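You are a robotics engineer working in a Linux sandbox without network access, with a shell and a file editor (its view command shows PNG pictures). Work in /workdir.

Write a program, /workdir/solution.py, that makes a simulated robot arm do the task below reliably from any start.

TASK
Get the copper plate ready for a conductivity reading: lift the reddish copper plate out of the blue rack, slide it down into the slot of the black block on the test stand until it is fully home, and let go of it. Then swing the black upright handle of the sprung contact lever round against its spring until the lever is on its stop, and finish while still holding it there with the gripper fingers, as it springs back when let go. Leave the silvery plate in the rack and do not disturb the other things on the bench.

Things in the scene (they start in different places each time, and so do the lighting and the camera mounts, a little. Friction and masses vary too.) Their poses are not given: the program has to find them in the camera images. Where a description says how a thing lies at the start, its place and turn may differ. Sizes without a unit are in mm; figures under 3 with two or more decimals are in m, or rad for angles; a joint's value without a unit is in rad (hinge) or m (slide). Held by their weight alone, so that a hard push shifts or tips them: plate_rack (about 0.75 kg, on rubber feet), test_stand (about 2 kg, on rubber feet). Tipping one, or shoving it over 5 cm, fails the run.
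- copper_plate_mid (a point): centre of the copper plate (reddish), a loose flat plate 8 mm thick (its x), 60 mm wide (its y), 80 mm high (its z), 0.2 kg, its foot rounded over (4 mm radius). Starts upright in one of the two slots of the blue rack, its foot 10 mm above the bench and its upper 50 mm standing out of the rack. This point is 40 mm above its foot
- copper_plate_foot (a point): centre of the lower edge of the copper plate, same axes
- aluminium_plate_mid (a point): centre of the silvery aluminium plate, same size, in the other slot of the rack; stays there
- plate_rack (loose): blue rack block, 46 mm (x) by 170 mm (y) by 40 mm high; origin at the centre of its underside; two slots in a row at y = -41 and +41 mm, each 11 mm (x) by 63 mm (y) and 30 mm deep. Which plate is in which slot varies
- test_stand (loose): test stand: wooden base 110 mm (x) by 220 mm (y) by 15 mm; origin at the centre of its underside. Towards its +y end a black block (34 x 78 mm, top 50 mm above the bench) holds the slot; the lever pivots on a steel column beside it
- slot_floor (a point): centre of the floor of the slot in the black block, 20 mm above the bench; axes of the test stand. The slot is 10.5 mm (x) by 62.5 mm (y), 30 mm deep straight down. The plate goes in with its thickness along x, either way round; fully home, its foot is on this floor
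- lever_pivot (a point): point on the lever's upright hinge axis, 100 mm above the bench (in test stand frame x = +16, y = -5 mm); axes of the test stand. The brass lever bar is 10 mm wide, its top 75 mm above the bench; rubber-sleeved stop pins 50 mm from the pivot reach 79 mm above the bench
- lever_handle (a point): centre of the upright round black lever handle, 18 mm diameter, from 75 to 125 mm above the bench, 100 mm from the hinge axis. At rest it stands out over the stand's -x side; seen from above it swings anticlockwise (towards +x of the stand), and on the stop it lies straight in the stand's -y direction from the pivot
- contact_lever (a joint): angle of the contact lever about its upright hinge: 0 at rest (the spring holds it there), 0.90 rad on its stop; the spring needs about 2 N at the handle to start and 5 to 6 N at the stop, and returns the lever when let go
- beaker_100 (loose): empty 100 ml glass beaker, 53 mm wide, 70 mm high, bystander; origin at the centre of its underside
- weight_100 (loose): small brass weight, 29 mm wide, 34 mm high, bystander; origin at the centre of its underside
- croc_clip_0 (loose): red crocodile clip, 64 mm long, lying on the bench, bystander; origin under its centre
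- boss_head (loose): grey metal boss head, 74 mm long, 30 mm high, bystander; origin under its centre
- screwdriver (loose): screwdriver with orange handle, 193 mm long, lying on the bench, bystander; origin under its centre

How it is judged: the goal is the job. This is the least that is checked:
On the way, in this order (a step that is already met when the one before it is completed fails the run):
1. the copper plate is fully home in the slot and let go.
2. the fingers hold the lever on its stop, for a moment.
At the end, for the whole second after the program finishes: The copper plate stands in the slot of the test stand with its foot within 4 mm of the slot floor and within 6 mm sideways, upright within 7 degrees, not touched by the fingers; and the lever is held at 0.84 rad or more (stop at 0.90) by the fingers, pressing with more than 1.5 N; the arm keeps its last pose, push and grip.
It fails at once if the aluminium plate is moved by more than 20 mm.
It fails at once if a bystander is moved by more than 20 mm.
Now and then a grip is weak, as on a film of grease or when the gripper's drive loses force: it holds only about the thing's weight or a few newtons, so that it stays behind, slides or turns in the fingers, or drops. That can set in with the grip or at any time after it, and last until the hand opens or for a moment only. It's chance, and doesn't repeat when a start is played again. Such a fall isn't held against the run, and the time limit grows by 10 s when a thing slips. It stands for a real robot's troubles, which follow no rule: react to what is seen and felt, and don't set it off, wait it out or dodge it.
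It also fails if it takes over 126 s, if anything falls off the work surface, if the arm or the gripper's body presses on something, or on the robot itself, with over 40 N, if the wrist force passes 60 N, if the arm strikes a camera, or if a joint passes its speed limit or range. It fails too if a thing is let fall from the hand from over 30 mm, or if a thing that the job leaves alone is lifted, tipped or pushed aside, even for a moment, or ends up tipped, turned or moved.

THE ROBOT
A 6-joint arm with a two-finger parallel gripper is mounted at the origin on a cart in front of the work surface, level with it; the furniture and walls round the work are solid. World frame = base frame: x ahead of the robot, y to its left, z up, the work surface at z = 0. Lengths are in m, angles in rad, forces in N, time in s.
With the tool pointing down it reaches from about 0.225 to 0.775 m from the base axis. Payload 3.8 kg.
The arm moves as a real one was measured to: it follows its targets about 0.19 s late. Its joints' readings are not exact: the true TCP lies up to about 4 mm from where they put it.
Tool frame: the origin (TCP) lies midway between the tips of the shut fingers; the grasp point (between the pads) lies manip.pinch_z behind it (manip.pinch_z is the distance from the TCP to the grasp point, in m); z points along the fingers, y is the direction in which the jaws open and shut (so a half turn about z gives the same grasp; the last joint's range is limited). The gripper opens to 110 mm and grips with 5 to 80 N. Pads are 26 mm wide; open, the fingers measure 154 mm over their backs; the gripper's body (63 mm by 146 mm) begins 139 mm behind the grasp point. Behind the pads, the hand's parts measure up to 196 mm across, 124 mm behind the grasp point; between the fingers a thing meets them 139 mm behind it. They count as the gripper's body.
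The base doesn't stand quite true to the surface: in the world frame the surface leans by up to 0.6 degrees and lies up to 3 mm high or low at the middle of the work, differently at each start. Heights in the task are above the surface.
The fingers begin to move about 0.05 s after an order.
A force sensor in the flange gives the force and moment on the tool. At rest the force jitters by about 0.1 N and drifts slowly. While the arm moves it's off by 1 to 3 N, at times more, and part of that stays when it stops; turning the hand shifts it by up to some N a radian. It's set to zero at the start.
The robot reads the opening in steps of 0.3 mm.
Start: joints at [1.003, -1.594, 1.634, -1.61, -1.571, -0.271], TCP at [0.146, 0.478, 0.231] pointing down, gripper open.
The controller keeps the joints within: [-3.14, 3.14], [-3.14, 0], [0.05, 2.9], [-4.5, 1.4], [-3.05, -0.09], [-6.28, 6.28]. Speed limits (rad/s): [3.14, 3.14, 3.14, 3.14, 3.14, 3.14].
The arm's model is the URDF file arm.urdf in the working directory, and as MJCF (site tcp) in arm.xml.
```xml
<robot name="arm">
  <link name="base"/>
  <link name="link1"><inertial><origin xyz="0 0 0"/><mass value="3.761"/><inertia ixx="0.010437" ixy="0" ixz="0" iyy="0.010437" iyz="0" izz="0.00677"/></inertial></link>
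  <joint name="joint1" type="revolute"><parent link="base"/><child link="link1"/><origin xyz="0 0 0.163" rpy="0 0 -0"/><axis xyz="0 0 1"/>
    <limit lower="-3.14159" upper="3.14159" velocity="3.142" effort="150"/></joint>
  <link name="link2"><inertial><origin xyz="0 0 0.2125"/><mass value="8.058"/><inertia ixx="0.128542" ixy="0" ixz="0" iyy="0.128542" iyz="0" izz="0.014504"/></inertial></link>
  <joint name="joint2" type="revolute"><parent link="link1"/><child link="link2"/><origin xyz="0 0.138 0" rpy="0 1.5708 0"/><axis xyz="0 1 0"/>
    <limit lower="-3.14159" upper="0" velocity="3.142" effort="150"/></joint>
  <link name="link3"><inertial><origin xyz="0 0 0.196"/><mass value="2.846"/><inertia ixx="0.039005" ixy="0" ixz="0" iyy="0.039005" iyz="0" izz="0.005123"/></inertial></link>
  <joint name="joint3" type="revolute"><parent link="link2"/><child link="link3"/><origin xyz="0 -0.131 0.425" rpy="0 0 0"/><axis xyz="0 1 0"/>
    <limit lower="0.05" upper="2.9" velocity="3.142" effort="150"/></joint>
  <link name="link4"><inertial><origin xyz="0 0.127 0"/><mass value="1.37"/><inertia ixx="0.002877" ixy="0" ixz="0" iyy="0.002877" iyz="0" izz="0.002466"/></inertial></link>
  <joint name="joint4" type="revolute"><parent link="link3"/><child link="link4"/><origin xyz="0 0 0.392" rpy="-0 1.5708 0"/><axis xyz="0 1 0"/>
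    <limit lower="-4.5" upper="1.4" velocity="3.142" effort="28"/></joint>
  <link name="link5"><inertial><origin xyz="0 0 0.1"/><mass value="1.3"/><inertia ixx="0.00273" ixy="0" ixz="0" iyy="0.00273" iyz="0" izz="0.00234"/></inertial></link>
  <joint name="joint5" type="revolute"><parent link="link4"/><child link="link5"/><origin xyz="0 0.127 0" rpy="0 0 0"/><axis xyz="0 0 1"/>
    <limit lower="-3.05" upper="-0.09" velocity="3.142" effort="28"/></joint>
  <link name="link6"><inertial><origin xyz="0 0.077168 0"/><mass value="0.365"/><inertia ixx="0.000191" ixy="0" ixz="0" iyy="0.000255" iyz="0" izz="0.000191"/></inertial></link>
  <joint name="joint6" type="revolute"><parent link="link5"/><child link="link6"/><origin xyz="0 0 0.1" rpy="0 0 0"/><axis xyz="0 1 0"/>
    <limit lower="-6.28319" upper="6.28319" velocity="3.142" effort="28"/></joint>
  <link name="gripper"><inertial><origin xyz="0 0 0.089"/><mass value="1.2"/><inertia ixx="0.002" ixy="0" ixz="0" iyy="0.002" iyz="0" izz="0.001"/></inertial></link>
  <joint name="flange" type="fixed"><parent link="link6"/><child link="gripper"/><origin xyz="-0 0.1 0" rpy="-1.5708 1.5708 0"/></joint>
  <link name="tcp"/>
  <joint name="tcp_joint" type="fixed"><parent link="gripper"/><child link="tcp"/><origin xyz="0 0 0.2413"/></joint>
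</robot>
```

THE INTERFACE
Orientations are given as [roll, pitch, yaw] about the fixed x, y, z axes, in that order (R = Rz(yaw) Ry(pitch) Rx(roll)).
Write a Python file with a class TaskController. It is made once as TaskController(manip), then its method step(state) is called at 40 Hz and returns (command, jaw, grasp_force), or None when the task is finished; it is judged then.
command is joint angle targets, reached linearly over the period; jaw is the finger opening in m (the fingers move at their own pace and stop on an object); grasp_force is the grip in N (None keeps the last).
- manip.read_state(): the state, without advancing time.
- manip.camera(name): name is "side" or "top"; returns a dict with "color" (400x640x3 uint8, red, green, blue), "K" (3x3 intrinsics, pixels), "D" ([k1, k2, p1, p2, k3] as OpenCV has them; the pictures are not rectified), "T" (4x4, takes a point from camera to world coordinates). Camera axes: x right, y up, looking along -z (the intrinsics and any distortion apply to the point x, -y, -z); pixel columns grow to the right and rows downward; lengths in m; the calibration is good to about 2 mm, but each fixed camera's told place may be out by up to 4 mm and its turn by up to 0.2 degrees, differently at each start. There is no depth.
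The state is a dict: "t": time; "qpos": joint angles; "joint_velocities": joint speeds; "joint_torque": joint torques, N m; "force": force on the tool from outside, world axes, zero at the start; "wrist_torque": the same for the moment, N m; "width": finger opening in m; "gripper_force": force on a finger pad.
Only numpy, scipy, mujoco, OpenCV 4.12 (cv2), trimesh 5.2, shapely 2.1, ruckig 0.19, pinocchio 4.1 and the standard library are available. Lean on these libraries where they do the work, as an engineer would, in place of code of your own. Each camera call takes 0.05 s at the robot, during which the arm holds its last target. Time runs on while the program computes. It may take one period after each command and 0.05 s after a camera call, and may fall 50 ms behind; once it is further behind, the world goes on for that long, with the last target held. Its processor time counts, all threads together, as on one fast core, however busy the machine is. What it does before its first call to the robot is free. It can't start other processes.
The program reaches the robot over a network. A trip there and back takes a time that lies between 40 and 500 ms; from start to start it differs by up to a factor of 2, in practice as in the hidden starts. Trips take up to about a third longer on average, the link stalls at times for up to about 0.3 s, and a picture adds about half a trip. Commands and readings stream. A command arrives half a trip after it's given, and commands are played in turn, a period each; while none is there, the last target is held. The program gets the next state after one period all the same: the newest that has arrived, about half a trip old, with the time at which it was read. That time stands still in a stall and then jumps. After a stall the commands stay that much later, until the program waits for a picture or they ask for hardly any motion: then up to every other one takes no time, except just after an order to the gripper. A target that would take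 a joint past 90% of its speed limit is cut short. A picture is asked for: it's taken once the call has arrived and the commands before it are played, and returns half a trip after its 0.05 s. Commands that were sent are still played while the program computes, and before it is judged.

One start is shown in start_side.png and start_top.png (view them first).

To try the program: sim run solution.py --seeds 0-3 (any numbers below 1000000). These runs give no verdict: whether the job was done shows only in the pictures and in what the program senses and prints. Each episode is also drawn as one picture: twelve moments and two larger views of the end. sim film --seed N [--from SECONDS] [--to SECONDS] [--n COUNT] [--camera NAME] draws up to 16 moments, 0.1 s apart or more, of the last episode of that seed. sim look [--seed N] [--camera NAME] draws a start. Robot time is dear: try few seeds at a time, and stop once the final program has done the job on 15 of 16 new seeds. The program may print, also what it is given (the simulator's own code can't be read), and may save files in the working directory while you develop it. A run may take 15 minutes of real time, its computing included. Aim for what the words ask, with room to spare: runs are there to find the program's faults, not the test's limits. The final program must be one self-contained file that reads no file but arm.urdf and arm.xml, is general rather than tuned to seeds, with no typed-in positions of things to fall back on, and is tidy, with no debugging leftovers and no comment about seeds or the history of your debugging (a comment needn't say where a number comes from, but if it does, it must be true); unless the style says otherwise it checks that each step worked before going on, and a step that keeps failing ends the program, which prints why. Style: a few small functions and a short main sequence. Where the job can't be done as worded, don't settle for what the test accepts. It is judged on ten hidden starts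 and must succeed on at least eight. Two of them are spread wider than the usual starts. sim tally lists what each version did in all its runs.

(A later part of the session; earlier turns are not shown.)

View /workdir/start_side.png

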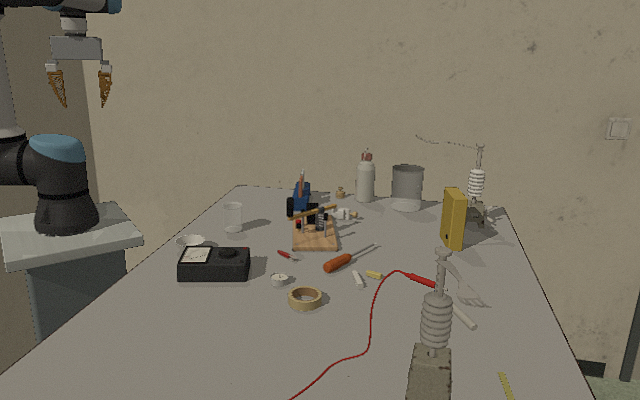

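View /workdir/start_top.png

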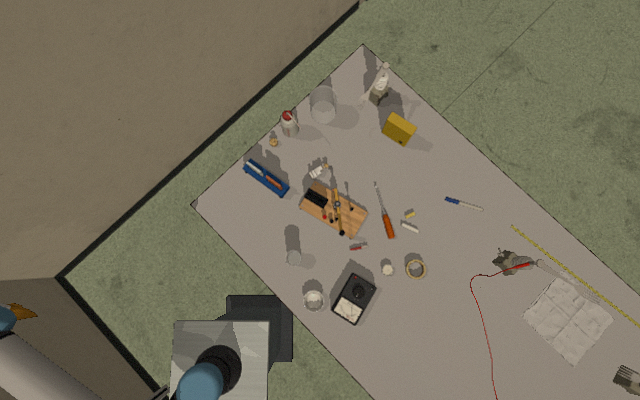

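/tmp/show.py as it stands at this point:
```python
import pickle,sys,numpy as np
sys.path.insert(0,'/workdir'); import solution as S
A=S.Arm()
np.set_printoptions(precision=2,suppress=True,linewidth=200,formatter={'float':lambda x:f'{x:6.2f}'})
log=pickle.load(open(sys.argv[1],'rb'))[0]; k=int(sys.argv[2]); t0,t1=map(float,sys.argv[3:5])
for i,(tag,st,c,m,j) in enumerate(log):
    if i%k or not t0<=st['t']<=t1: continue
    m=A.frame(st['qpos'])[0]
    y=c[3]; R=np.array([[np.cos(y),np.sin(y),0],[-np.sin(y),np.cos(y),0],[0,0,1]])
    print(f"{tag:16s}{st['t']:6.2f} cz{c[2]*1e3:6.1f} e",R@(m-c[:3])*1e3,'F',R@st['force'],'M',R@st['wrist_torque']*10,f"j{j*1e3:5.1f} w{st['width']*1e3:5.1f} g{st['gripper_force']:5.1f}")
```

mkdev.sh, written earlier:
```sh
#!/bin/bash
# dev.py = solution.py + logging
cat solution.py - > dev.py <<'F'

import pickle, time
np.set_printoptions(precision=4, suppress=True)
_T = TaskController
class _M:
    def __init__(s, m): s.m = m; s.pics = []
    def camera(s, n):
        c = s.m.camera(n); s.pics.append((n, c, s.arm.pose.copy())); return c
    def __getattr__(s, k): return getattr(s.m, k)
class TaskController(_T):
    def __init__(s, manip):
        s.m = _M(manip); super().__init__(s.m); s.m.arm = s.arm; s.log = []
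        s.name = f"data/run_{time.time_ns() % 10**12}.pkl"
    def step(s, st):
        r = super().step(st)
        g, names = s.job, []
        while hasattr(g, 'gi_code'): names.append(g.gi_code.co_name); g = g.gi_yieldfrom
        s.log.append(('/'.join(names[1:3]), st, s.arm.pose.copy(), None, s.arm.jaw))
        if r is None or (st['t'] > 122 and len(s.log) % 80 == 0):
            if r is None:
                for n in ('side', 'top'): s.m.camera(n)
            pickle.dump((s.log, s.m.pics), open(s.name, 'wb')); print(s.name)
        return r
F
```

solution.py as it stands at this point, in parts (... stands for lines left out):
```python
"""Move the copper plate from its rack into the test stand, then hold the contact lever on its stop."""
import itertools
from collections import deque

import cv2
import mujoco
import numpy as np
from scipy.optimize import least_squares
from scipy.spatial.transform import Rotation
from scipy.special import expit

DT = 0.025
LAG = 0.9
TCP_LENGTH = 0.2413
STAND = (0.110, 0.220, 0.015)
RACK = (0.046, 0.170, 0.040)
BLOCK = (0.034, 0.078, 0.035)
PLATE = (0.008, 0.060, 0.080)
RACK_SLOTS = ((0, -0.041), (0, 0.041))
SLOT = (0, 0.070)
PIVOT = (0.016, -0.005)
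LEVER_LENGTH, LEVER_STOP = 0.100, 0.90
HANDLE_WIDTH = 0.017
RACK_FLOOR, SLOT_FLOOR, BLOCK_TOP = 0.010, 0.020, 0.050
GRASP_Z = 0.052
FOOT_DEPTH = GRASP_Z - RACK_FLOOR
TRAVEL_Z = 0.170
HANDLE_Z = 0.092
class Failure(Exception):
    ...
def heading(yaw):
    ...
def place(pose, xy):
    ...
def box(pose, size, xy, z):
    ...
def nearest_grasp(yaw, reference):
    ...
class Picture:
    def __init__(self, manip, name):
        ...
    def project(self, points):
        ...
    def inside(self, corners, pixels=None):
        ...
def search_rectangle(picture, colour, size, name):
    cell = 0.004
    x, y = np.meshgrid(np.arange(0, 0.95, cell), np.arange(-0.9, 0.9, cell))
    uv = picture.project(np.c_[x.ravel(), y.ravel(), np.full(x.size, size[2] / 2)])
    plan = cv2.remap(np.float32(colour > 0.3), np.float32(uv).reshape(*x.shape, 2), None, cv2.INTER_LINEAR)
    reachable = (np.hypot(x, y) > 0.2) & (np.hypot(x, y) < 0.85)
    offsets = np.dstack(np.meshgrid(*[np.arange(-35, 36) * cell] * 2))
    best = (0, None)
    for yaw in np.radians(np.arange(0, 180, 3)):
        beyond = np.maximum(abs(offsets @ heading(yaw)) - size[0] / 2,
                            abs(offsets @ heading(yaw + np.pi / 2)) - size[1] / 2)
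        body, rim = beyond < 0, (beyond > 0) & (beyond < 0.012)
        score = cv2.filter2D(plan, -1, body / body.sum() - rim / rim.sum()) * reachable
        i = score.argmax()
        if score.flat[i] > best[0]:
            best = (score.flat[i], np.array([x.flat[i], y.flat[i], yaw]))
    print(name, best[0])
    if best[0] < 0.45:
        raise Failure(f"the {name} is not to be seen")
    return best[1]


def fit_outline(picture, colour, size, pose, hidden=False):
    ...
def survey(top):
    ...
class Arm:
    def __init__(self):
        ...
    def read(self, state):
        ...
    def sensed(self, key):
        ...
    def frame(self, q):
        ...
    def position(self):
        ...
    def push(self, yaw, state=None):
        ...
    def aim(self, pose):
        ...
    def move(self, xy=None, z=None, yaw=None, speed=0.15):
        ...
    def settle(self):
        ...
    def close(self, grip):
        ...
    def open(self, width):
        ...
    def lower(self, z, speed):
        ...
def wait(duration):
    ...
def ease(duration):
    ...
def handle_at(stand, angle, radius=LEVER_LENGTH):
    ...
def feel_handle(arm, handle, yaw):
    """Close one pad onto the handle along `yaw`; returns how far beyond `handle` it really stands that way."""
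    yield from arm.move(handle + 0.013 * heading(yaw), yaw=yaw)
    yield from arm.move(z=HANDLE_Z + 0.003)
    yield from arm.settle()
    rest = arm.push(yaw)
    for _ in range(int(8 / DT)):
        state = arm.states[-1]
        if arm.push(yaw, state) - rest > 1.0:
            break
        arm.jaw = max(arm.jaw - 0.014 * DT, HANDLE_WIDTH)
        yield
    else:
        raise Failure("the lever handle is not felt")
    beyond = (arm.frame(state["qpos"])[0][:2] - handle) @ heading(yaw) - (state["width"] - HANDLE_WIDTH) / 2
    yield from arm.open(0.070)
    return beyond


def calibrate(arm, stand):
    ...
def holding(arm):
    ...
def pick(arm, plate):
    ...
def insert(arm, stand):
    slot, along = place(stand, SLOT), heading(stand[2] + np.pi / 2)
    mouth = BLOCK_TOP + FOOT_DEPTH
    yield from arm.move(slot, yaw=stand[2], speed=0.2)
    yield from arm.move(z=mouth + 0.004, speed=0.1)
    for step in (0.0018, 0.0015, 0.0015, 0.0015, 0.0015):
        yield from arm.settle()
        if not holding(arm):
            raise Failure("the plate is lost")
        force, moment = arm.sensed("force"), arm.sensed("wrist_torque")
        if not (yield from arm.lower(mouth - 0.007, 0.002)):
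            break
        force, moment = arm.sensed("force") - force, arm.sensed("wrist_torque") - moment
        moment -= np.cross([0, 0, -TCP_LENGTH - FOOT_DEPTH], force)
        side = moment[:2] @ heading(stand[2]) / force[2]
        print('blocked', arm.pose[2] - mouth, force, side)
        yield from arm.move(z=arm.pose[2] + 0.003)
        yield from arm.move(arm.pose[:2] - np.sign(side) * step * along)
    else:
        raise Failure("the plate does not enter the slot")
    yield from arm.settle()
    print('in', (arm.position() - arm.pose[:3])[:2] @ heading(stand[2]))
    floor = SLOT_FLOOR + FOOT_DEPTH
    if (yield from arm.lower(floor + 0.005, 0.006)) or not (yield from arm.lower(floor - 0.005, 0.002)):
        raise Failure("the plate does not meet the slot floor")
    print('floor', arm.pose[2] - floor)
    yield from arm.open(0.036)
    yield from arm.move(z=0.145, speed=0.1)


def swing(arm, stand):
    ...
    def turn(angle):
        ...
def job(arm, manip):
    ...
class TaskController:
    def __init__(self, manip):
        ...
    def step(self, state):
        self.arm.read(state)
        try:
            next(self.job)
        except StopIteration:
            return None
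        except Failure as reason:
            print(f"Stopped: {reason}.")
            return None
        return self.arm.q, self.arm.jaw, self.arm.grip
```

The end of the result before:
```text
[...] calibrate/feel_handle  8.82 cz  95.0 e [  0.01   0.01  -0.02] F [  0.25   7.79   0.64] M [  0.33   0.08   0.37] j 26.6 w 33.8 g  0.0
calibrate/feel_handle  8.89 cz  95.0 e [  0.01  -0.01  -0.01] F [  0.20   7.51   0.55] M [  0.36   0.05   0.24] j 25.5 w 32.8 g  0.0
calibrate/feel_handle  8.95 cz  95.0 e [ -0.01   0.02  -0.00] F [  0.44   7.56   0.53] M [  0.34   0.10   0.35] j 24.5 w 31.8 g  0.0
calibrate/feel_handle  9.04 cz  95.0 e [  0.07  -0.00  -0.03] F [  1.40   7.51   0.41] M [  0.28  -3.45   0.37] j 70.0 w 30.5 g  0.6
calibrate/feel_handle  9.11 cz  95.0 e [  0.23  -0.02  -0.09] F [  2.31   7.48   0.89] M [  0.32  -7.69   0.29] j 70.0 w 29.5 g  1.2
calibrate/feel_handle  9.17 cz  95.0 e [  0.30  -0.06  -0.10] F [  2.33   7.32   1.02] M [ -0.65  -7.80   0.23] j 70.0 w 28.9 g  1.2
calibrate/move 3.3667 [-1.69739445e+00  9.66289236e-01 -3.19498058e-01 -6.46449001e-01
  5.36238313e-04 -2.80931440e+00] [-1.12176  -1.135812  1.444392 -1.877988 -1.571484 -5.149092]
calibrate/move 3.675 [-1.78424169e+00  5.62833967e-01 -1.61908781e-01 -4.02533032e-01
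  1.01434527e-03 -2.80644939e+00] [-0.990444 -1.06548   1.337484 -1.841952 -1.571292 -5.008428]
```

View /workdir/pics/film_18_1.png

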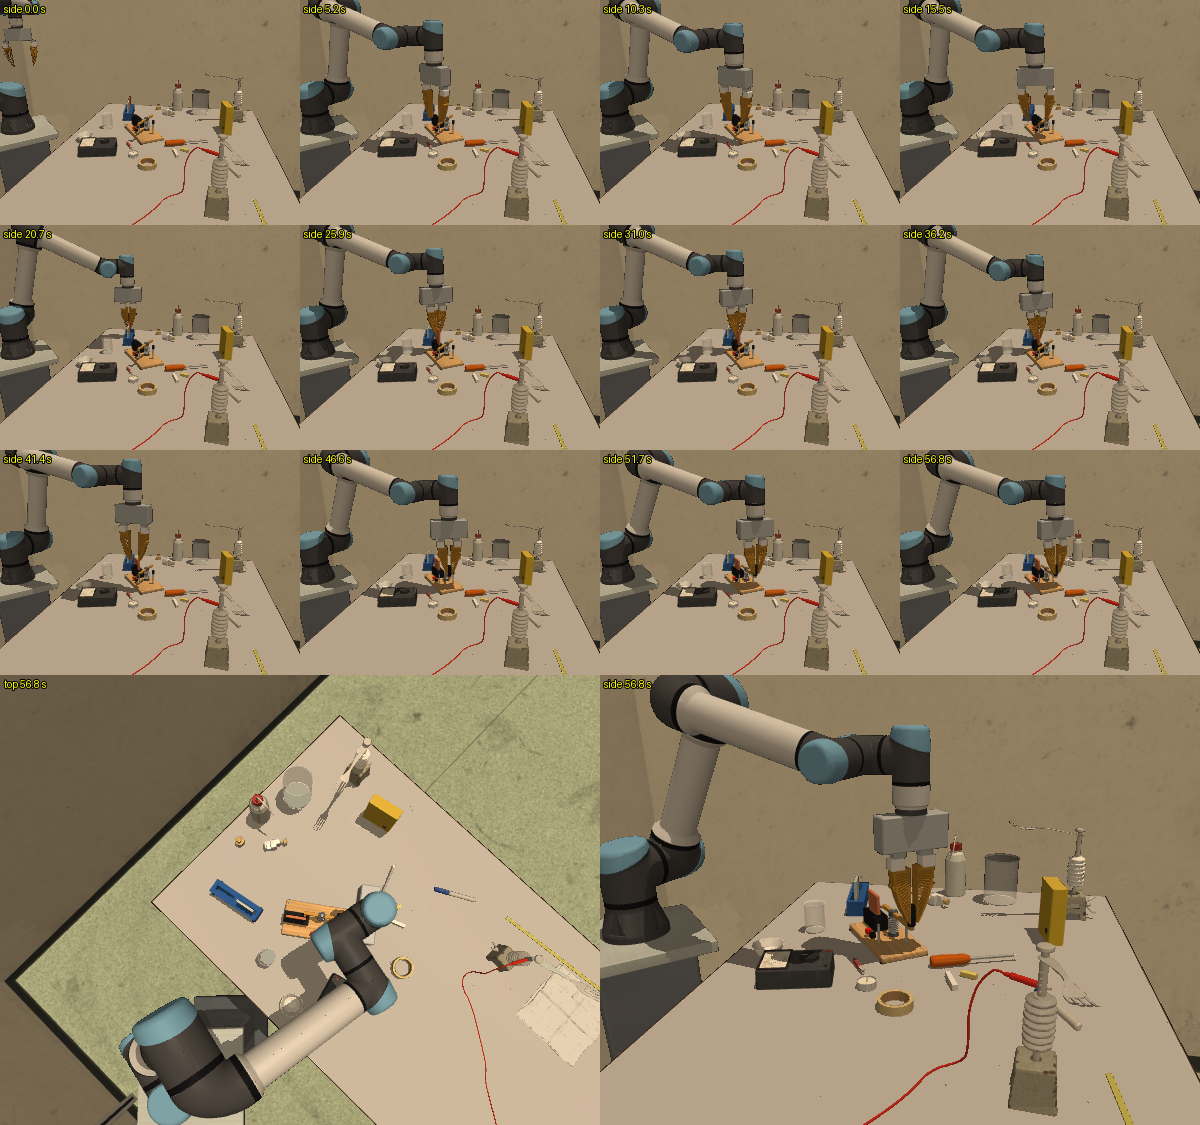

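```bash
cd /workdir; cat > solution.py <<'E'
"""Move the copper plate from its rack into the test stand, then hold the contact lever on its stop.

The top camera locates the rack and the stand. Two light touches on the lever handle measure how far
the camera and the arm disagree. The slot's floor and the lever's stop are then found by feel.

Poses of things are (x, y, yaw). Poses of the hand are (x, y, z, yaw): it always points down, and yaw
is the direction in which the jaws open. Actions are generators that yield once per control period.
"""
import itertools
from collections import deque

import cv2
import mujoco
import numpy as np
from scipy.optimize import least_squares
from scipy.spatial.transform import Rotation
from scipy.special import expit

DT = 0.025
LAG = 0.9  # allowance for a command to be played and to show in the readings
TOOL_LENGTH = 0.2413

STAND = (0.110, 0.220, 0.015)
RACK = (0.046, 0.170, 0.040)
BLOCK = (0.034, 0.078, 0.035)
PLATE_SHOWING = (0.008, 0.060, 0.050)  # the part of a plate that stands out of a slot
RACK_SLOTS = ((0, -0.041), (0, 0.041))  # in the rack's frame
SLOT, PIVOT = (0, 0.070), (0.016, -0.005)  # in the stand's frame
RACK_FLOOR, SLOT_FLOOR, BLOCK_TOP = 0.010, 0.020, 0.050
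LEVER_LENGTH, LEVER_STOP = 0.100, 0.90
HANDLE_WIDTH = 0.017  # as the soft pads measure it

GRASP_Z, HANDLE_Z, TRAVEL_Z = 0.052, 0.092, 0.170  # heights of the TCP
FOOT_DEPTH = GRASP_Z - RACK_FLOOR  # from the TCP down to the foot of the held plate
FIRM_GRIP, LIGHT_GRIP = 50.0, 20.0  # the light grip lets a blocked plate slide before the wrist is overloaded
TRIES = 4


class Failure(Exception):
    """A step did not work and the job cannot go on."""


# ---------------------------------------------------------------- geometry

def heading(yaw):
    return np.array([np.cos(yaw), np.sin(yaw)])


def bearing(xy):
    return np.arctan2(xy[1], xy[0])


def place(pose, xy):
    """World position of the point xy of a thing."""
    return pose[:2] + heading(pose[2]) * xy[0] + heading(pose[2] + np.pi / 2) * xy[1]


def box(pose, size, xy=(0, 0), z=0):
    """Corners of a box that stands at height z on the point xy of a thing."""
    return np.array([[*place(pose, (xy[0] + i * size[0], xy[1] + j * size[1])), z + k * size[2]]
                     for i, j, k in itertools.product((-0.5, 0.5), (-0.5, 0.5), (0, 1))])


def handle_at(stand, angle, radius=LEVER_LENGTH):
    return place(stand, PIVOT) + radius * heading(stand[2] - np.pi / 2 - LEVER_STOP + angle)


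# ---------------------------------------------------------------- vision

class TopView:
    """A picture from the top camera, reduced to colour measures that ignore shadows and the light's tint."""

    def __init__(self, manip):
        self.shot = manip.camera("top")
        rgb = self.shot["color"].astype(np.float32)
        rows, cols = rgb.shape[:2]
        rgb /= np.median(rgb[rows // 3:-rows // 3, cols // 3:-cols // 3], axis=(0, 1))  # the bench counts as grey
        red, green, blue = np.moveaxis(rgb / (rgb.mean(2, keepdims=True) + 0.1), 2, 0)
        self.warmth = red - blue  # positive on wood, negative on the rack
        self.redness = red - 2 * green + blue  # tells copper from wood and brass
        self.pixels = np.dstack(np.meshgrid(np.arange(cols), np.arange(rows)))

    def project(self, points):
        T, K, D = (np.float64(self.shot[key]) for key in "TKD")
        local = (points - T[:3, 3]) @ T[:3, :3] * [1, -1, -1]
        return cv2.projectPoints(local, np.zeros(3), np.zeros(3), K, D)[0][:, 0]

    def inside(self, corners, pixels=None):
        """How many pixels each pixel lies within the outline of a box (negative outside)."""
        uv = self.project(corners)
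        hull = uv[cv2.convexHull(np.float32(uv), returnPoints=False)[:, 0]]
        edges = np.roll(hull, -1, 0) - hull
        normals = edges[:, ::-1] * [-1, 1] / np.linalg.norm(edges, axis=1, keepdims=True)
        return ((self.pixels if pixels is None else pixels) @ normals.T - (hull * normals).sum(1)).min(-1)


def search_rectangle(view, colour, size, name):
    """Rough pose, up to a half turn, of the best-matching coloured rectangle within the arm's reach."""
    cell = 0.004
    x, y = np.meshgrid(np.arange(0, 0.95, cell), np.arange(-0.9, 0.9, cell))
    uv = view.project(np.c_[x.ravel(), y.ravel(), np.full(x.size, size[2] / 2)])
    plan = cv2.remap(np.float32(colour > 0.3), np.float32(uv).reshape(*x.shape, 2), None, cv2.INTER_LINEAR)
    reachable = (np.hypot(x, y) > 0.2) & (np.hypot(x, y) < 0.85)
    offsets = np.dstack(np.meshgrid(*[np.arange(-35, 36) * cell] * 2))
    matches = []
    for yaw in np.radians(np.arange(0, 180, 3)):
        beyond = np.maximum(abs(offsets @ heading(yaw)) - size[0] / 2,
                            abs(offsets @ heading(yaw + np.pi / 2)) - size[1] / 2)
        body, rim = beyond < 0, (beyond > 0) & (beyond < 0.012)
        scores = cv2.filter2D(plan, -1, body / body.sum() - rim / rim.sum()) * reachable
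        i = scores.argmax()
        matches.append((scores.flat[i], x.flat[i], y.flat[i], yaw))
    score, *pose = max(matches)
    if score < 0.4:
        raise Failure(f"the {name} is not to be seen")
    return np.array(pose)


def fit_outline(view, colour, size, pose, hidden=False):
    """Refine a pose by fitting the box's outline to the colour's edge."""
    depth = view.inside(box(pose, size))
    band = (abs(depth) < 4) & np.logical_not(hidden)
    cover = np.clip(colour[band] / np.median(colour[band & (depth > 1.5)]), 0, 1)
    pixels = view.pixels[band]

    def misfit(p):  # the pose, and how far the edge is grown by blur
        return expit((view.inside(box(p[:3], size), pixels) + p[3]) / 0.3) - cover

    return least_squares(misfit, [*pose, 0], x_scale=[0.003, 0.003, 0.03, 1], loss="soft_l1", f_scale=0.2).x[:3]


def find_stand(view):
    def block(pose):
        return view.inside(box(pose, BLOCK, SLOT, STAND[2]))

    stand = search_rectangle(view, view.warmth, STAND, "test stand")
    stand = min((stand, stand - [0, 0, np.pi]), key=lambda pose: view.warmth[block(pose) > 0].mean())
    return fit_outline(view, view.warmth, STAND, stand, hidden=block(stand) > -2)


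def find_copper(view):
    """Pose of the rack slot that holds the copper plate."""
    rack = fit_outline(view, -view.warmth, RACK, search_rectangle(view, -view.warmth, RACK, "rack"))
    warmth = [view.warmth[view.inside(box(rack, PLATE_SHOWING, xy, RACK[2])) > 0].mean() for xy in RACK_SLOTS]
    if max(warmth) < 0.2:
        raise Failure("the copper plate stands neither in the rack nor in the test stand")
    return np.r_[place(rack, RACK_SLOTS[np.argmax(warmth)]), rack[2]]


def copper_in_slot(view, stand):
    depth = view.inside(box(stand, PLATE_SHOWING, SLOT, BLOCK_TOP))
    return view.redness[depth > 0].mean() - view.redness[(depth < -1.5) & (depth > -3)].mean() > 0.08


# ---------------------------------------------------------------- the arm

def wait(duration):
    yield from itertools.repeat(None, int(duration / DT))


def ease(duration):
    """Minimum-jerk progress from 0 to 1, one value a period."""
    u = np.linspace(0, 1, int(duration / DT) + 1)[1:]
    return u ** 3 * (10 - 15 * u + 6 * u ** 2)


class Arm:
    """The current targets (q, jaw, grip), the latest readings and the basic motions."""

    def __init__(self):
        self.model = mujoco.MjModel.from_xml_path("arm.xml")
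        self.data = mujoco.MjData(self.model)
        self.states = deque(maxlen=6)
        self.q = self.pose = None
        self.jaw, self.grip = 0.070, 5.0

    def read(self, state):
        self.states.append(state)
        if self.q is None:
            self.q = np.array(state["qpos"])
            position, rotation = self.frame(self.q)
            self.pose = np.r_[position, bearing(rotation[:, 1])]

    def sensed(self, key):
        return np.mean([state[key] for state in self.states], axis=0)

    def frame(self, q):
        self.data.qpos[:] = q
        mujoco.mj_kinematics(self.model, self.data)
        mujoco.mj_comPos(self.model, self.data)
        return self.data.site_xpos[0].copy(), self.data.site_xmat[0].reshape(3, 3).copy()

    def position(self):
        """Where the TCP is measured to be; a load bends it away from its target."""
        return self.frame(self.sensed("qpos"))[0]

    def push(self, yaw, state=None):
        """The fingertips' push along yaw, from the wrist moment, which is steadier than the force."""
        moment = self.sensed("wrist_torque") if state is None else state["wrist_torque"]
        return moment[:2] @ heading(yaw + np.pi / 2) / TOOL_LENGTH

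    def aim(self, xy, z, yaw):
        """Set the joint targets for a hand pose close to the last one."""
        self.pose = np.r_[xy, z, yaw]
        c, s = heading(yaw)
        wanted = np.array([[-s, c, 0], [c, s, 0], [0, 0, -1]])
        jacobian = np.zeros((6, 6))
        for _ in range(3):
            position, rotation = self.frame(self.q)
            mujoco.mj_jacSite(self.model, self.data, jacobian[:3], jacobian[3:], 0)
            error = np.r_[self.pose[:3] - position, Rotation.from_matrix(wanted @ rotation.T).as_rotvec()]
            self.q = self.q + np.linalg.solve(jacobian, error)

    def move(self, xy=None, z=None, yaw=None, speed=0.12):
        """Move on an arc about the base, to whichever half turn of yaw asks least of the last joint."""
        start = np.r_[np.hypot(*self.pose[:2]), bearing(self.pose), self.pose[2:]]
        goal = start.copy()
        if xy is not None:
            goal[:2] = np.hypot(*xy), bearing(xy)
        if z is not None:
            goal[2] = z
        if yaw is not None:
            unturned = start[3] + goal[1] - start[1]
            goal[3] = unturned + (yaw - unturned + np.pi / 2) % np.pi - np.pi / 2
        change = goal - start
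        length = np.linalg.norm(change[:3] * [1, goal[0], 1])
        for u in ease(max(0.3, length / speed, abs(change[3] - change[1]))):
            radius, angle, height, turn = start + change * u
            self.aim(radius * heading(angle), height, turn)
            yield

    def settle(self):
        yield from wait(LAG)
        for _ in range(int(2 / DT)):
            if abs(self.sensed("joint_velocities")).max() < 0.003:
                return
            yield

    def open(self, width):
        self.jaw = width
        yield from wait(0.4)

    def grasp(self, grip, name):
        """Close on a thing; open and close again if the pads do not press as ordered."""
        opening, self.grip = self.jaw, grip
        for _ in range(TRIES):
            while self.jaw > 0:
                self.jaw = max(0, self.jaw - 0.04 * DT)
                yield
            yield from self.settle()
            if self.holding() and self.sensed("gripper_force") > 0.7 * grip:
                return
            print(f"The grip on the {name} is weak or empty.")
            yield from self.open(opening)
        raise Failure(f"the {name} cannot be gripped")

    def holding(self):
        return self.states[-1]["width"] > PLATE_SHOWING[0] / 2

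    def lower(self, z, speed):
        """Lower to z. On meeting something, ease off to a light touch and return the peak force and moment."""
        def wrench():
            return np.array([self.sensed("force"), self.sensed("wrist_torque")])

        rest, xy, yaw = wrench(), self.pose[:2], self.pose[3]
        for _ in range(int(((self.pose[2] - z) / speed + LAG) / DT)):
            if (wrench() - rest)[0, 2] > 2.5:
                self.aim(xy, self.position()[2] - 0.0005, yaw)
                loads = []
                for _ in self.settle():
                    loads.append(wrench() - rest)
                    yield
                return max(loads, key=lambda load: load[0, 2])
            self.aim(xy, max(z, self.pose[2] - speed * DT), yaw)
            yield
        return None


# ---------------------------------------------------------------- steps of the job

def feel_handle(arm, handle, yaw):
    """Close one pad onto the handle along yaw; return how far beyond the expected place it was met."""
    yield from arm.move(handle + 0.013 * heading(yaw), yaw=yaw)
    yield from arm.move(z=HANDLE_Z + 0.003)
    yield from arm.settle()
    opening, rest = arm.jaw, arm.push(yaw)
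    for _ in range(int(6 / DT)):
        state = arm.states[-1]
        if arm.push(yaw, state) - rest > 1.0:
            yield from arm.open(opening)
            hand = arm.frame(state["qpos"])[0][:2]
            return (hand - handle) @ heading(yaw) - (state["width"] - HANDLE_WIDTH) / 2
        arm.jaw = max(arm.jaw - 0.014 * DT, HANDLE_WIDTH - 0.002)
        yield
    raise Failure("the lever handle is not felt")


def measure_offset(arm, stand):
    """Shift from seen to felt poses. Both touches go the way the lever yields, so they cannot shove the stand."""
    handle, yaws = handle_at(stand, 0), stand[2] - LEVER_STOP + np.array([-0.4, 0.4])
    yield from arm.move(handle, TRAVEL_Z, yaws[0], speed=0.35)
    beyond = []
    for yaw in yaws:
        beyond.append((yield from feel_handle(arm, handle, yaw)))
    yield from arm.move(z=TRAVEL_Z)
    offset = np.linalg.solve(heading(yaws).T, beyond)
    if np.linalg.norm(offset) > 0.02:
        raise Failure("the lever handle is felt too far from where it is seen")
    return np.r_[offset, 0]


def pick_plate(arm, plate):
    arm.jaw = 0.036
    yield from arm.move(plate[:2], TRAVEL_Z, plate[2], speed=0.25)
    yield from arm.move(z=GRASP_Z)
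    yield from arm.grasp(FIRM_GRIP, "copper plate")
    yield from arm.move(arm.position()[:2])  # give way to any side load from the rack
    yield from arm.move(z=TRAVEL_Z, speed=0.1)


def enter_slot(arm, stand):
    """Work the foot into the slot, stepping away from the rim it lands on. False if the plate is lost."""
    across, along = heading(stand[2]), heading(stand[2] + np.pi / 2)
    mouth = BLOCK_TOP + FOOT_DEPTH
    yield from arm.move(place(stand, SLOT), yaw=stand[2], speed=0.2)
    arm.grip = LIGHT_GRIP
    yield from arm.move(z=mouth + 0.004, speed=0.1)
    yield from arm.settle()
    arm.grip = FIRM_GRIP
    for step in (0.0020, 0.0016, 0.0013, 0.0016, 0.0013, 0.0016):
        if not arm.holding():
            return False
        load = yield from arm.lower(mouth - 0.008, 0.002)
        if load is None or arm.pose[2] < mouth - 0.006:
            return True
        force, moment = load
        tilting = (moment - np.cross([0, 0, -TOOL_LENGTH - FOOT_DEPTH], force))[:2] @ across
        print("The plate has met the rim of the slot.", arm.pose[2] - mouth, force[:2] @ across, force[:2] @ along, force[2], tilting / force[2])
        if abs(force[:2] @ across) > 0.8 * force[2]:  # the rounded foot is on a long rim
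            shift = np.sign(force[:2] @ across) * across
        else:
            shift = -np.sign(tilting) * along
        yield from arm.move(z=arm.pose[2] + 0.003)
        yield from arm.move(arm.pose[:2] + step * shift)
        yield from arm.settle()
        if abs((arm.position() - arm.pose[:3])[:2] @ along) > 0.0004:
            return True  # held at the side: the plate hangs low in the fingers and it was the floor it met
    raise Failure("the plate does not enter the slot")


def seat_plate(arm):
    """Lower the plate until it stops and let go. True if it stopped at the depth of the slot's floor."""
    floor = SLOT_FLOOR + FOOT_DEPTH
    arm.grip = LIGHT_GRIP
    yield from arm.move(arm.position()[:2])  # give way to any side load from the slot
    load = yield from arm.lower(floor + 0.005, 0.004)
    if load is None:
        load = yield from arm.lower(floor - 0.005, 0.002)
    home = load is not None and abs(arm.pose[2] - floor) < 0.004 and arm.holding()
    yield from arm.open(0.036)
    yield from arm.settle()
    if arm.sensed("width") < 0.02:
        raise Failure("the fingers do not let go of the plate")
    return home


def transfer_plate(arm, manip, view, stand, offset, lookout):
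    """Bring the plate home. When the feel leaves any doubt, move out of the camera's way and look."""
    for _ in range(TRIES):
        yield from pick_plate(arm, find_copper(view) + offset)
        home = (yield from enter_slot(arm, stand + offset)) and (yield from seat_plate(arm))
        yield from arm.open(0.036)
        yield from arm.move(z=TRAVEL_Z)
        if home:
            return
        print("The plate has slipped; looking for it.")
        yield from arm.move(lookout[:2], lookout[2], lookout[3], speed=0.35)
        yield from wait(0.3)
        view = TopView(manip)
        if copper_in_slot(view, stand):
            return
    raise Failure("the plate keeps slipping")


def swing_lever(arm, stand):
    """Swing the gripped handle onto its stop. If it is not held there, take it back to rest and return False."""
    pivot, yaw, radius = place(stand, PIVOT), arm.pose[3], LEVER_LENGTH

    def turn(angle):  # the radius follows the handle, so that the hand does not pull on the hinge
        nonlocal radius
        radius += 0.1 * (np.linalg.norm(arm.position()[:2] - pivot) - radius)
        arm.aim(handle_at(stand, angle, radius), arm.pose[2], yaw + angle)

    def reached():
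        return LEVER_STOP + (arm.position()[:2] - pivot) @ heading(stand[2]) / LEVER_LENGTH

    unloaded, near = arm.push(stand[2]), LEVER_STOP - 0.03
    for u in ease(4):
        turn(near * u)
        yield
    yield from arm.settle()
    spring, bend = arm.push(stand[2]), near - reached()
    for angle in np.arange(near, LEVER_STOP + 0.04, 0.01 * DT):
        if arm.push(stand[2]) - spring > 1.2:
            turn(reached() + bend + 0.001)
            yield from arm.settle()
            print("stop", reached(), spring - unloaded, arm.push(stand[2]) - spring)
            if arm.push(stand[2]) - unloaded > 4 and abs(arm.sensed("width") - HANDLE_WIDTH) < 0.004:
                return True
            break
        turn(angle)
        yield
    for u in ease(3):
        turn(angle * (1 - u))
        yield
    return False


def hold_lever(arm, stand):
    arm.jaw = 0.045
    yield from arm.move(handle_at(stand, 0), TRAVEL_Z, stand[2] - LEVER_STOP, speed=0.25)
    yield from arm.move(z=HANDLE_Z - 0.004)
    for _ in range(TRIES):
        yield from arm.grasp(10.0, "lever handle")
        if (yield from swing_lever(arm, stand)):
            return
        print("The lever is not held on its stop.")
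        yield from arm.open(0.045)
    raise Failure("the lever cannot be held on its stop")


def job(arm, manip):
    lookout = arm.pose  # the start pose leaves the top camera's view clear
    view = TopView(manip)
    stand = find_stand(view)
    offset = yield from measure_offset(arm, stand)
    yield from transfer_plate(arm, manip, view, stand, offset, lookout)
    yield from hold_lever(arm, stand + offset)
    print("Done: the plate is in the slot and the lever is held on its stop.")


class TaskController:
    def __init__(self, manip):
        self.arm = Arm()
        self.job = job(self.arm, manip)

    def step(self, state):
        self.arm.read(state)
        try:
            next(self.job)
        except StopIteration:
            return None
        except Failure as reason:
            print(f"Stopped: {reason}.")
            return None
        return self.arm.q, self.arm.jaw, self.arm.grip
E
cat > /tmp/vt.py <<'E'
import sys,glob,pickle,numpy as np
sys.path.insert(0,'/workdir'); import solution as S
np.set_printoptions(precision=4,suppress=True)
class M:
    def __init__(s,c): s.c=c
    def camera(s,n): return s.c
def sl(v,st):
    d=v.inside(S.box(st,S.PLATE_SHOWING,S.SLOT,S.BLOCK_TOP)); ring=(d<-1.5)&(d>-3)
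    return np.array([v.redness[d>0].mean()-v.redness[ring].mean(), v.warmth[d>0].mean(),v.warmth[ring].mean()])
def rk(v):
    rack=S.fit_outline(v,-v.warmth,S.RACK,S.search_rectangle(v,-v.warmth,S.RACK,'r'))
    return np.array([v.warmth[v.inside(S.box(rack,S.PLATE_SHOWING,xy,.04))>0].mean() for xy in S.RACK_SLOTS])
for f in sorted(glob.glob('data/cap*')):
    v=S.TopView(M(pickle.load(open(f,'rb'))['top'][0])); st=S.find_stand(v); print(st,sl(v,st),rk(v))
for f in sorted(glob.glob('data/run_678*')):
    p=pickle.load(open(f,'rb'))[1]; st=S.find_stand(S.TopView(M(p[0][1]))); v=S.TopView(M(p[-1][1])); print(st,sl(v,st),rk(v))
E
python3 /tmp/vt.py
```

```text
[ 0.4692 -0.3934 -0.1804] [ 0.0433 -0.0445  0.0445] [ 0.7232 -0.0633]
[ 0.4903 -0.3529 -0.3993] [ 0.0352 -0.0356  0.0861] [-0.0633  0.7149]
[ 0.5182 -0.4266 -0.7417] [ 0.0025 -0.0202  0.1523] [-0.0357  0.7146]
[ 0.4634 -0.4357 -0.6968] [-0.0047 -0.021   0.1215] [-0.0655  0.6982]
[ 0.5668 -0.3062 -0.582 ] [ 0.1119 -0.0067  0.0928] [-0.1854  0.5576]
[ 0.5383 -0.4048 -0.7046] [ 0.0726 -0.0061  0.1491] [ 0.5976 -0.1081]
[ 0.4426 -0.3486 -0.5246] [-0.0092  0.0232  0.0263] [-0.0732  0.393 ]
[ 0.5324 -0.3979 -0.6137] [ 0.0988 -0.0263  0.126 ] [ 0.6917 -0.1275]
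[ 0.4903 -0.3529 -0.3993] [0.2833 0.7379 0.1412] [-0.0676 -1.039 ]
[ 0.4634 -0.4357 -0.6968] [0.2898 0.7565 0.1733] [-0.06   -0.9192]
[ 0.4692 -0.3934 -0.1804] [0.2937 0.7657 0.0958] [-0.9989 -0.0637]
[ 0.5383 -0.4048 -0.7046] [0.1193 0.579  0.191 ] [-0.9698 -0.1076]
```

```bash
cd /workdir; python3 - <<'E'
s=open('solution.py').read()
s=s.replace('''        red, green, blue = np.moveaxis(rgb / (rgb.mean(2, keepdims=True) + 0.1), 2, 0)
        self.warmth = red - blue  # positive on wood, negative on the rack
        self.redness = red - 2 * green + blue  # tells copper from wood and brass
''','''        self.warmth = (rgb[..., 0] - rgb[..., 2]) / (rgb.mean(2) + 0.1)  # wood and copper > 0, the rack < 0
''')
s=s.replace("reduced to colour measures that ignore","reduced to a colour measure that ignores")
s=s.replace("view.redness[depth > 0].mean() - view.redness[(depth < -1.5) & (depth > -3)].mean() > 0.08","view.warmth[depth > 0].mean() - view.warmth[(depth < -1.5) & (depth > -3)].mean() > 0.15")
s=s.replace("max(warmth) < 0.2","max(warmth) < 0.15")
open('solution.py','w').write(s)
E
./mkdev.sh; cat dev.py - > inj.py <<'E'
_enter = enter_slot
def enter_slot(arm, stand):
    k = int(np.argmin([abs(stand[2] - a) for a in (-0.582, -0.525, -0.614, -0.742)]))
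    d = [(0, .003), (0, -.003), (.0035, 0), (-.003, .002)][k]; print('inject', d)
    return (yield from _enter(arm, np.r_[place(stand, d), stand[2]]))
E
sim run inj.py --seeds 5-7 ; sim run inj.py --seeds 0
```

```text
seed 5: ran (59.85 s, 0.92 s of it while the program computed)
  peaks (forces smoothed over 0.04 s; joint_speed as a share of its limit): {'wrist_N': 14.89, 'joint_speed': 0.52}
  printed:
    inject (0, 0.003)
    The plate has met the rim of the slot. -0.004071136917111556 -0.6964546660412975 -3.4755723361873105 3.7644526366115305 -0.07730234508999635
    The plate has slipped; looking for it.
    stop 0.9077166882834944 7.93312684312441 0.05821888152063348
    Done: the plate is in the slot and the lever is held on its stop.
    data/run_949503453935.pkl
seed 6: ran (53.42 s, 0.68 s of it while the program computed)
  peaks (forces smoothed over 0.04 s; joint_speed as a share of its limit): {'wrist_N': 7.61, 'joint_speed': 0.52}
  printed:
    inject (0, -0.003)
    The plate has met the rim of the slot. -0.0029844968783785675 0.34868488133226216 3.1708316005611303 3.0058151725911033 0.05363710707517729
    The plate has met the rim of the slot. -0.0010743480849772225 -1.6736541388516053 2.351775858290202 8.428536394019254 -0.005266609863604613
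    The plate has met the rim of the slot. -0.0023499829978531617 0.1994310081783932 4.246867435639276 3.327263361050731 0.03705355937258406
    The plate has met the rim of the slot. -0.0010974729561435692 -2.358642944889416 2.178161818751483 8.25148971866764 -0.005007385234698362
    The plate has met the rim of the slot. -0.002449765612106636 0.047515188855520744 3.328110320419645 3.2317692753335376 0.030161069256416786
    The plate has met the rim of the slot. -0.0014143042792070792 -2.0233762385276894 2.539513082479514 8.99110591245657 -0.0018999876252654086
    Stopped: the plate does not enter the slot.
    data/run_949655737619.pkl
seed 7: ran (65.87 s, 0.77 s of it while the program computed)
  peaks (forces smoothed over 0.04 s; joint_speed as a share of its limit): {'wrist_N': 10.38, 'joint_speed': 0.53}
  printed:
    inject (0.0035, 0)
    The plate has met the rim of the slot. -0.0036665393210432717 -4.505168226720195 -0.05538066866412443 3.7280309228908575 -0.006985566732603903
    stop 0.9050683974036637 6.9765307019218605 1.8332067063187338
    Done: the plate is in the slot and the lever is held on its stop.
    data/run_949852579130.pkl
seed 5 drawn, picture: /workdir/pics/film_21_5.png
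seed 6 drawn, picture: /workdir/pics/film_21_6.png
seed 7 drawn, picture: /workdir/pics/film_21_7.png
3 run
seed 0: ran (54.95 s, 0.71 s of it while the program computed)
  peaks (forces smoothed over 0.04 s; joint_speed as a share of its limit): {'wrist_N': 6.73, 'joint_speed': 0.53}
  printed:
    inject (-0.003, 0.002)
    The plate has met the rim of the slot. -0.002050918671575336 2.5462956558815817 -0.3669564630902715 4.2077617497075614 0.029886246937211623
    The plate has met the rim of the slot. -0.0020170733528742935 3.104169741462506 -0.12717650469715866 4.33312729889214 0.012427971030975263
    The plate has met the rim of the slot. -0.002017534399944454 2.5482011015953154 0.2306707720043912 4.4637812204240666 -0.0049094619523090775
    The plate has met the rim of the slot. -0.0019590325505265682 2.4082069790215925 0.15587950032168263 4.1755224944016875 -0.005011205834218171
    The plate has met the rim of the slot. -0.002141603827173405 3.2413976620542484 -0.377752387921199 4.167601258507084 0.029336509115884354
    The plate has met the rim of the slot. -0.0019653790777951208 2.9622970405238895 0.05015301235161284 3.9938995230389676 0.003282093935246274
    Stopped: the plate does not enter the slot.
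    data/run_69690036352.pkl
seed 0 drawn, picture: /workdir/pics/film_22_0.png
1 run
```

```bash
cd /workdir; python3 /tmp/show.py data/run_949503453935.pkl 6 54 58 | cut -c1-150; python3 - <<'E'
s=open('solution.py').read()
s=s.replace("TOOL_LENGTH = 0.2413","MOMENT_ARM = 0.34  # measured ratio of wrist moment to side force at the TCP").replace("TOOL_LENGTH","MOMENT_ARM")
a=s.index("    for step in (0.0020"); b=s.index('    raise Failure("the plate does not enter')
s=s[:a]+'''    for _ in range(6):
        if not arm.holding():
            return False
        load = yield from arm.lower(mouth - 0.011, 0.0025)
        if load is None:
            return True
        print("The plate has met the rim of the slot.", arm.pose[2] - mouth, load[0,:2] @ across, load[0,:2] @ along, load[0,2])
        yield from arm.move(z=arm.pose[2] + 0.005)
        yield from arm.move(arm.pose[:2] + 0.0016 * way_to_slot(*load, stand))
        yield from arm.settle()
        if np.linalg.norm((arm.position() - arm.pose[:3])[:2]) > 0.0005:
            return True  # held at the side: the plate hangs low in the fingers and it was the floor it met
'''+s[b:]
s=s.replace('''def enter_slot(''','''def way_to_slot(force, moment, stand):
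    """Direction in which to step, from the load on a plate that has landed on the slot's rim."""
    side = np.linalg.norm(force[:2])
    if side > 0.5 * force[2]:  # the rounded foot is being pushed towards the slot
        return force[:2] / side
    about_foot = moment - np.cross([0, 0, -MOMENT_ARM - FOOT_DEPTH], force)  # tells which end is resting
    return -np.sign(about_foot[:2] @ heading(stand[2])) * heading(stand[2] + np.pi / 2)


def enter_slot(''')
s=s.replace("rest > 1.0:","rest > 0.7:").replace("spring > 1.2","spring > 0.9").replace("unloaded > 4 ","unloaded > 3.5 ").replace("bend + 0.001","bend + 0.0015")
open('solution.py','w').write(s)
E
./mkdev.sh; cat dev.py - > inj.py <<'E'
_enter = enter_slot
def enter_slot(arm, stand):
    k = int(np.argmin([abs(stand[2] - a) for a in (-0.582, -0.525, -0.614, -0.742)]))
    d = [(0, .003), (0, -.005), (.0035, 0), (-.003, .003)][k]; print('inject', d)
    return (yield from _enter(arm, np.r_[place(stand, d), stand[2]]))
E
sim run inj.py --seeds 5-6 ; sim run inj.py --seeds 0
```

```text
hold_lever/swing_lever 54.09 cz  88.0 e [  1.29   0.00  -0.19] F [  4.24  -0.48   1.81] M [ -0.61 -15.38  -0.21] j  0.0 w 15.7 g 10.0
hold_lever/swing_lever 54.23 cz  88.0 e [  1.30  -0.00  -0.18] F [  4.20  -0.78   1.90] M [ -0.71 -15.31  -0.14] j  0.0 w 15.7 g 10.0
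hold_lever/swing_lever 54.38 cz  88.0 e [  1.30  -0.01  -0.19] F [  4.23  -0.70   1.96] M [ -0.71 -15.23  -0.17] j  0.0 w 15.7 g 10.0
hold_lever/swing_lever 54.54 cz  88.0 e [  1.29  -0.00  -0.19] F [  4.43  -0.46   2.05] M [ -0.76 -15.36  -0.19] j  0.0 w 15.7 g 10.0
hold_lever/swing_lever 54.68 cz  88.0 e [  1.30  -0.02  -0.19] F [  4.36  -0.47   1.61] M [ -0.65 -15.45  -0.25] j  0.0 w 15.7 g 10.0
hold_lever/swing_lever 54.83 cz  88.0 e [  1.28  -0.01  -0.17] F [  4.37  -0.81   1.44] M [ -0.86 -15.48  -0.10] j  0.0 w 15.7 g 10.0
hold_lever/swing_lever 54.84 cz  88.0 e [  1.44  -0.00  -0.19] F [  4.47  -0.78   1.66] M [ -0.89 -15.51  -0.11] j  0.0 w 15.7 g 10.0
hold_lever/swing_lever 55.14 cz  88.0 e [  1.29  -0.01  -0.19] F [  4.09  -0.46   1.42] M [ -0.60 -15.57  -0.27] j  0.0 w 15.7 g 10.0
hold_lever/swing_lever 55.27 cz  88.0 e [  1.36  -0.01  -0.21] F [  4.57  -0.67   1.42] M [ -0.61 -16.88  -0.29] j  0.0 w 15.7 g 10.0
hold_lever/swing_lever 55.43 cz  88.0 e [  1.45   0.00  -0.21] F [  5.41  -0.76   1.78] M [ -0.71 -18.68  -0.36] j  0.0 w 16.1 g 10.0
hold_lever/swing_lever 55.59 cz  88.0 e [  0.57  -0.02  -0.21] F [  5.74  -0.68   2.23] M [ -0.86 -20.96  -0.25] j  0.0 w 16.1 g 10.0
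hold_lever/swing_lever 55.74 cz  88.0 e [  0.44  -0.01  -0.21] F [  5.08  -0.75   1.89] M [ -1.14 -18.69  -0.34] j  0.0 w 16.1 g 10.0
hold_lever/swing_lever 55.89 cz  88.0 e [  0.24  -0.03  -0.21] F [  5.69  -0.86   2.06] M [ -1.15 -19.69  -0.22] j  0.0 w 16.1 g 10.0
hold_lever/swing_lever 56.03 cz  88.0 e [  0.11  -0.04  -0.24] F [  5.28  -0.80   1.65] M [ -1.33 -19.64  -0.41] j  0.0 w 16.1 g 10.0
hold_lever/swing_lever 56.19 cz  88.0 e [  0.04  -0.00  -0.22] F [  4.85  -0.42   1.53] M [ -1.04 -18.00  -0.48] j  0.0 w 15.7 g 10.0
hold_lever/swing_lever 56.33 cz  88.0 e [  0.35   0.04  -0.19] F [  3.89  -0.33   1.12] M [  0.08 -15.39  -0.33] j  0.0 w 15.7 g 10.0
hold_lever/swing_lever 56.48 cz  88.0 e [  0.50   0.04  -0.19] F [  4.04  -0.50   1.61] M [ -0.05 -15.27  -0.28] j  0.0 w 15.7 g 10.0
                 56.64 cz  88.0 e [  0.53   0.06  -0.16] F [  3.96  -0.35   1.63] M [  0.04 -15.26  -0.43] j  0.0 w 15.7 g 10.0
seed 5: ran (64.07 s, 0.75 s of it while the program computed)
  peaks (forces smoothed over 0.04 s; joint_speed as a share of its limit): {'wrist_N': 10.36, 'joint_speed': 0.51}
  printed:
    inject (0, 0.003)
    The plate has met the rim of the slot. -0.004003855449756871 -0.7391406123389428 -3.3696025541006223 4.4255290124331665
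    stop 0.908205026846317 5.503212045660032 0.15925697286842944
    Done: the plate is in the slot and the lever is held on its stop.
    data/run_186393288858.pkl
seed 6: ran (68.33 s, 0.69 s of it while the program computed)
  peaks (forces smoothed over 0.04 s; joint_speed as a share of its limit): {'wrist_N': 12.71, 'joint_speed': 0.52}
  printed:
    inject (0, -0.005)
    The plate has met the rim of the slot. -0.0010061941680701847 -1.1951238403681448 2.535270959790902 10.374970717218764
    The plate has met the rim of the slot. -0.002269829914142596 -0.3137083581431882 3.387217182283449 3.6871279275396605
    stop 0.9055252995491657 5.8088084993899045 1.5617671406987288
    Done: the plate is in the slot and the lever is held on its stop.
    data/run_186386417850.pkl
seed 5 drawn, picture: /workdir/pics/film_24_5.png
seed 6 drawn, picture: /workdir/pics/film_24_6.png
2 run
seed 0: ran (70.53 s, 0.7 s of it while the program computed)
  peaks (forces smoothed over 0.04 s; joint_speed as a share of its limit): {'wrist_N': 10.17, 'joint_speed': 0.53}
  printed:
    inject (-0.003, 0.003)
    The plate has met the rim of the slot. -0.0016554209021237554 2.6379246715673363 -0.10197505443386212 5.135521755651257
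    The plate has met the rim of the slot. -0.0031613989482003058 2.4440951656992884 -0.7328407851442671 3.31677274187103
    stop 0.9083617249140218 5.348942639419114 1.4860149232339497
    Done: the plate is in the slot and the lever is held on its stop.
    data/run_311130959234.pkl
seed 0 drawn, picture: /workdir/pics/film_25_0.png
1 run
```

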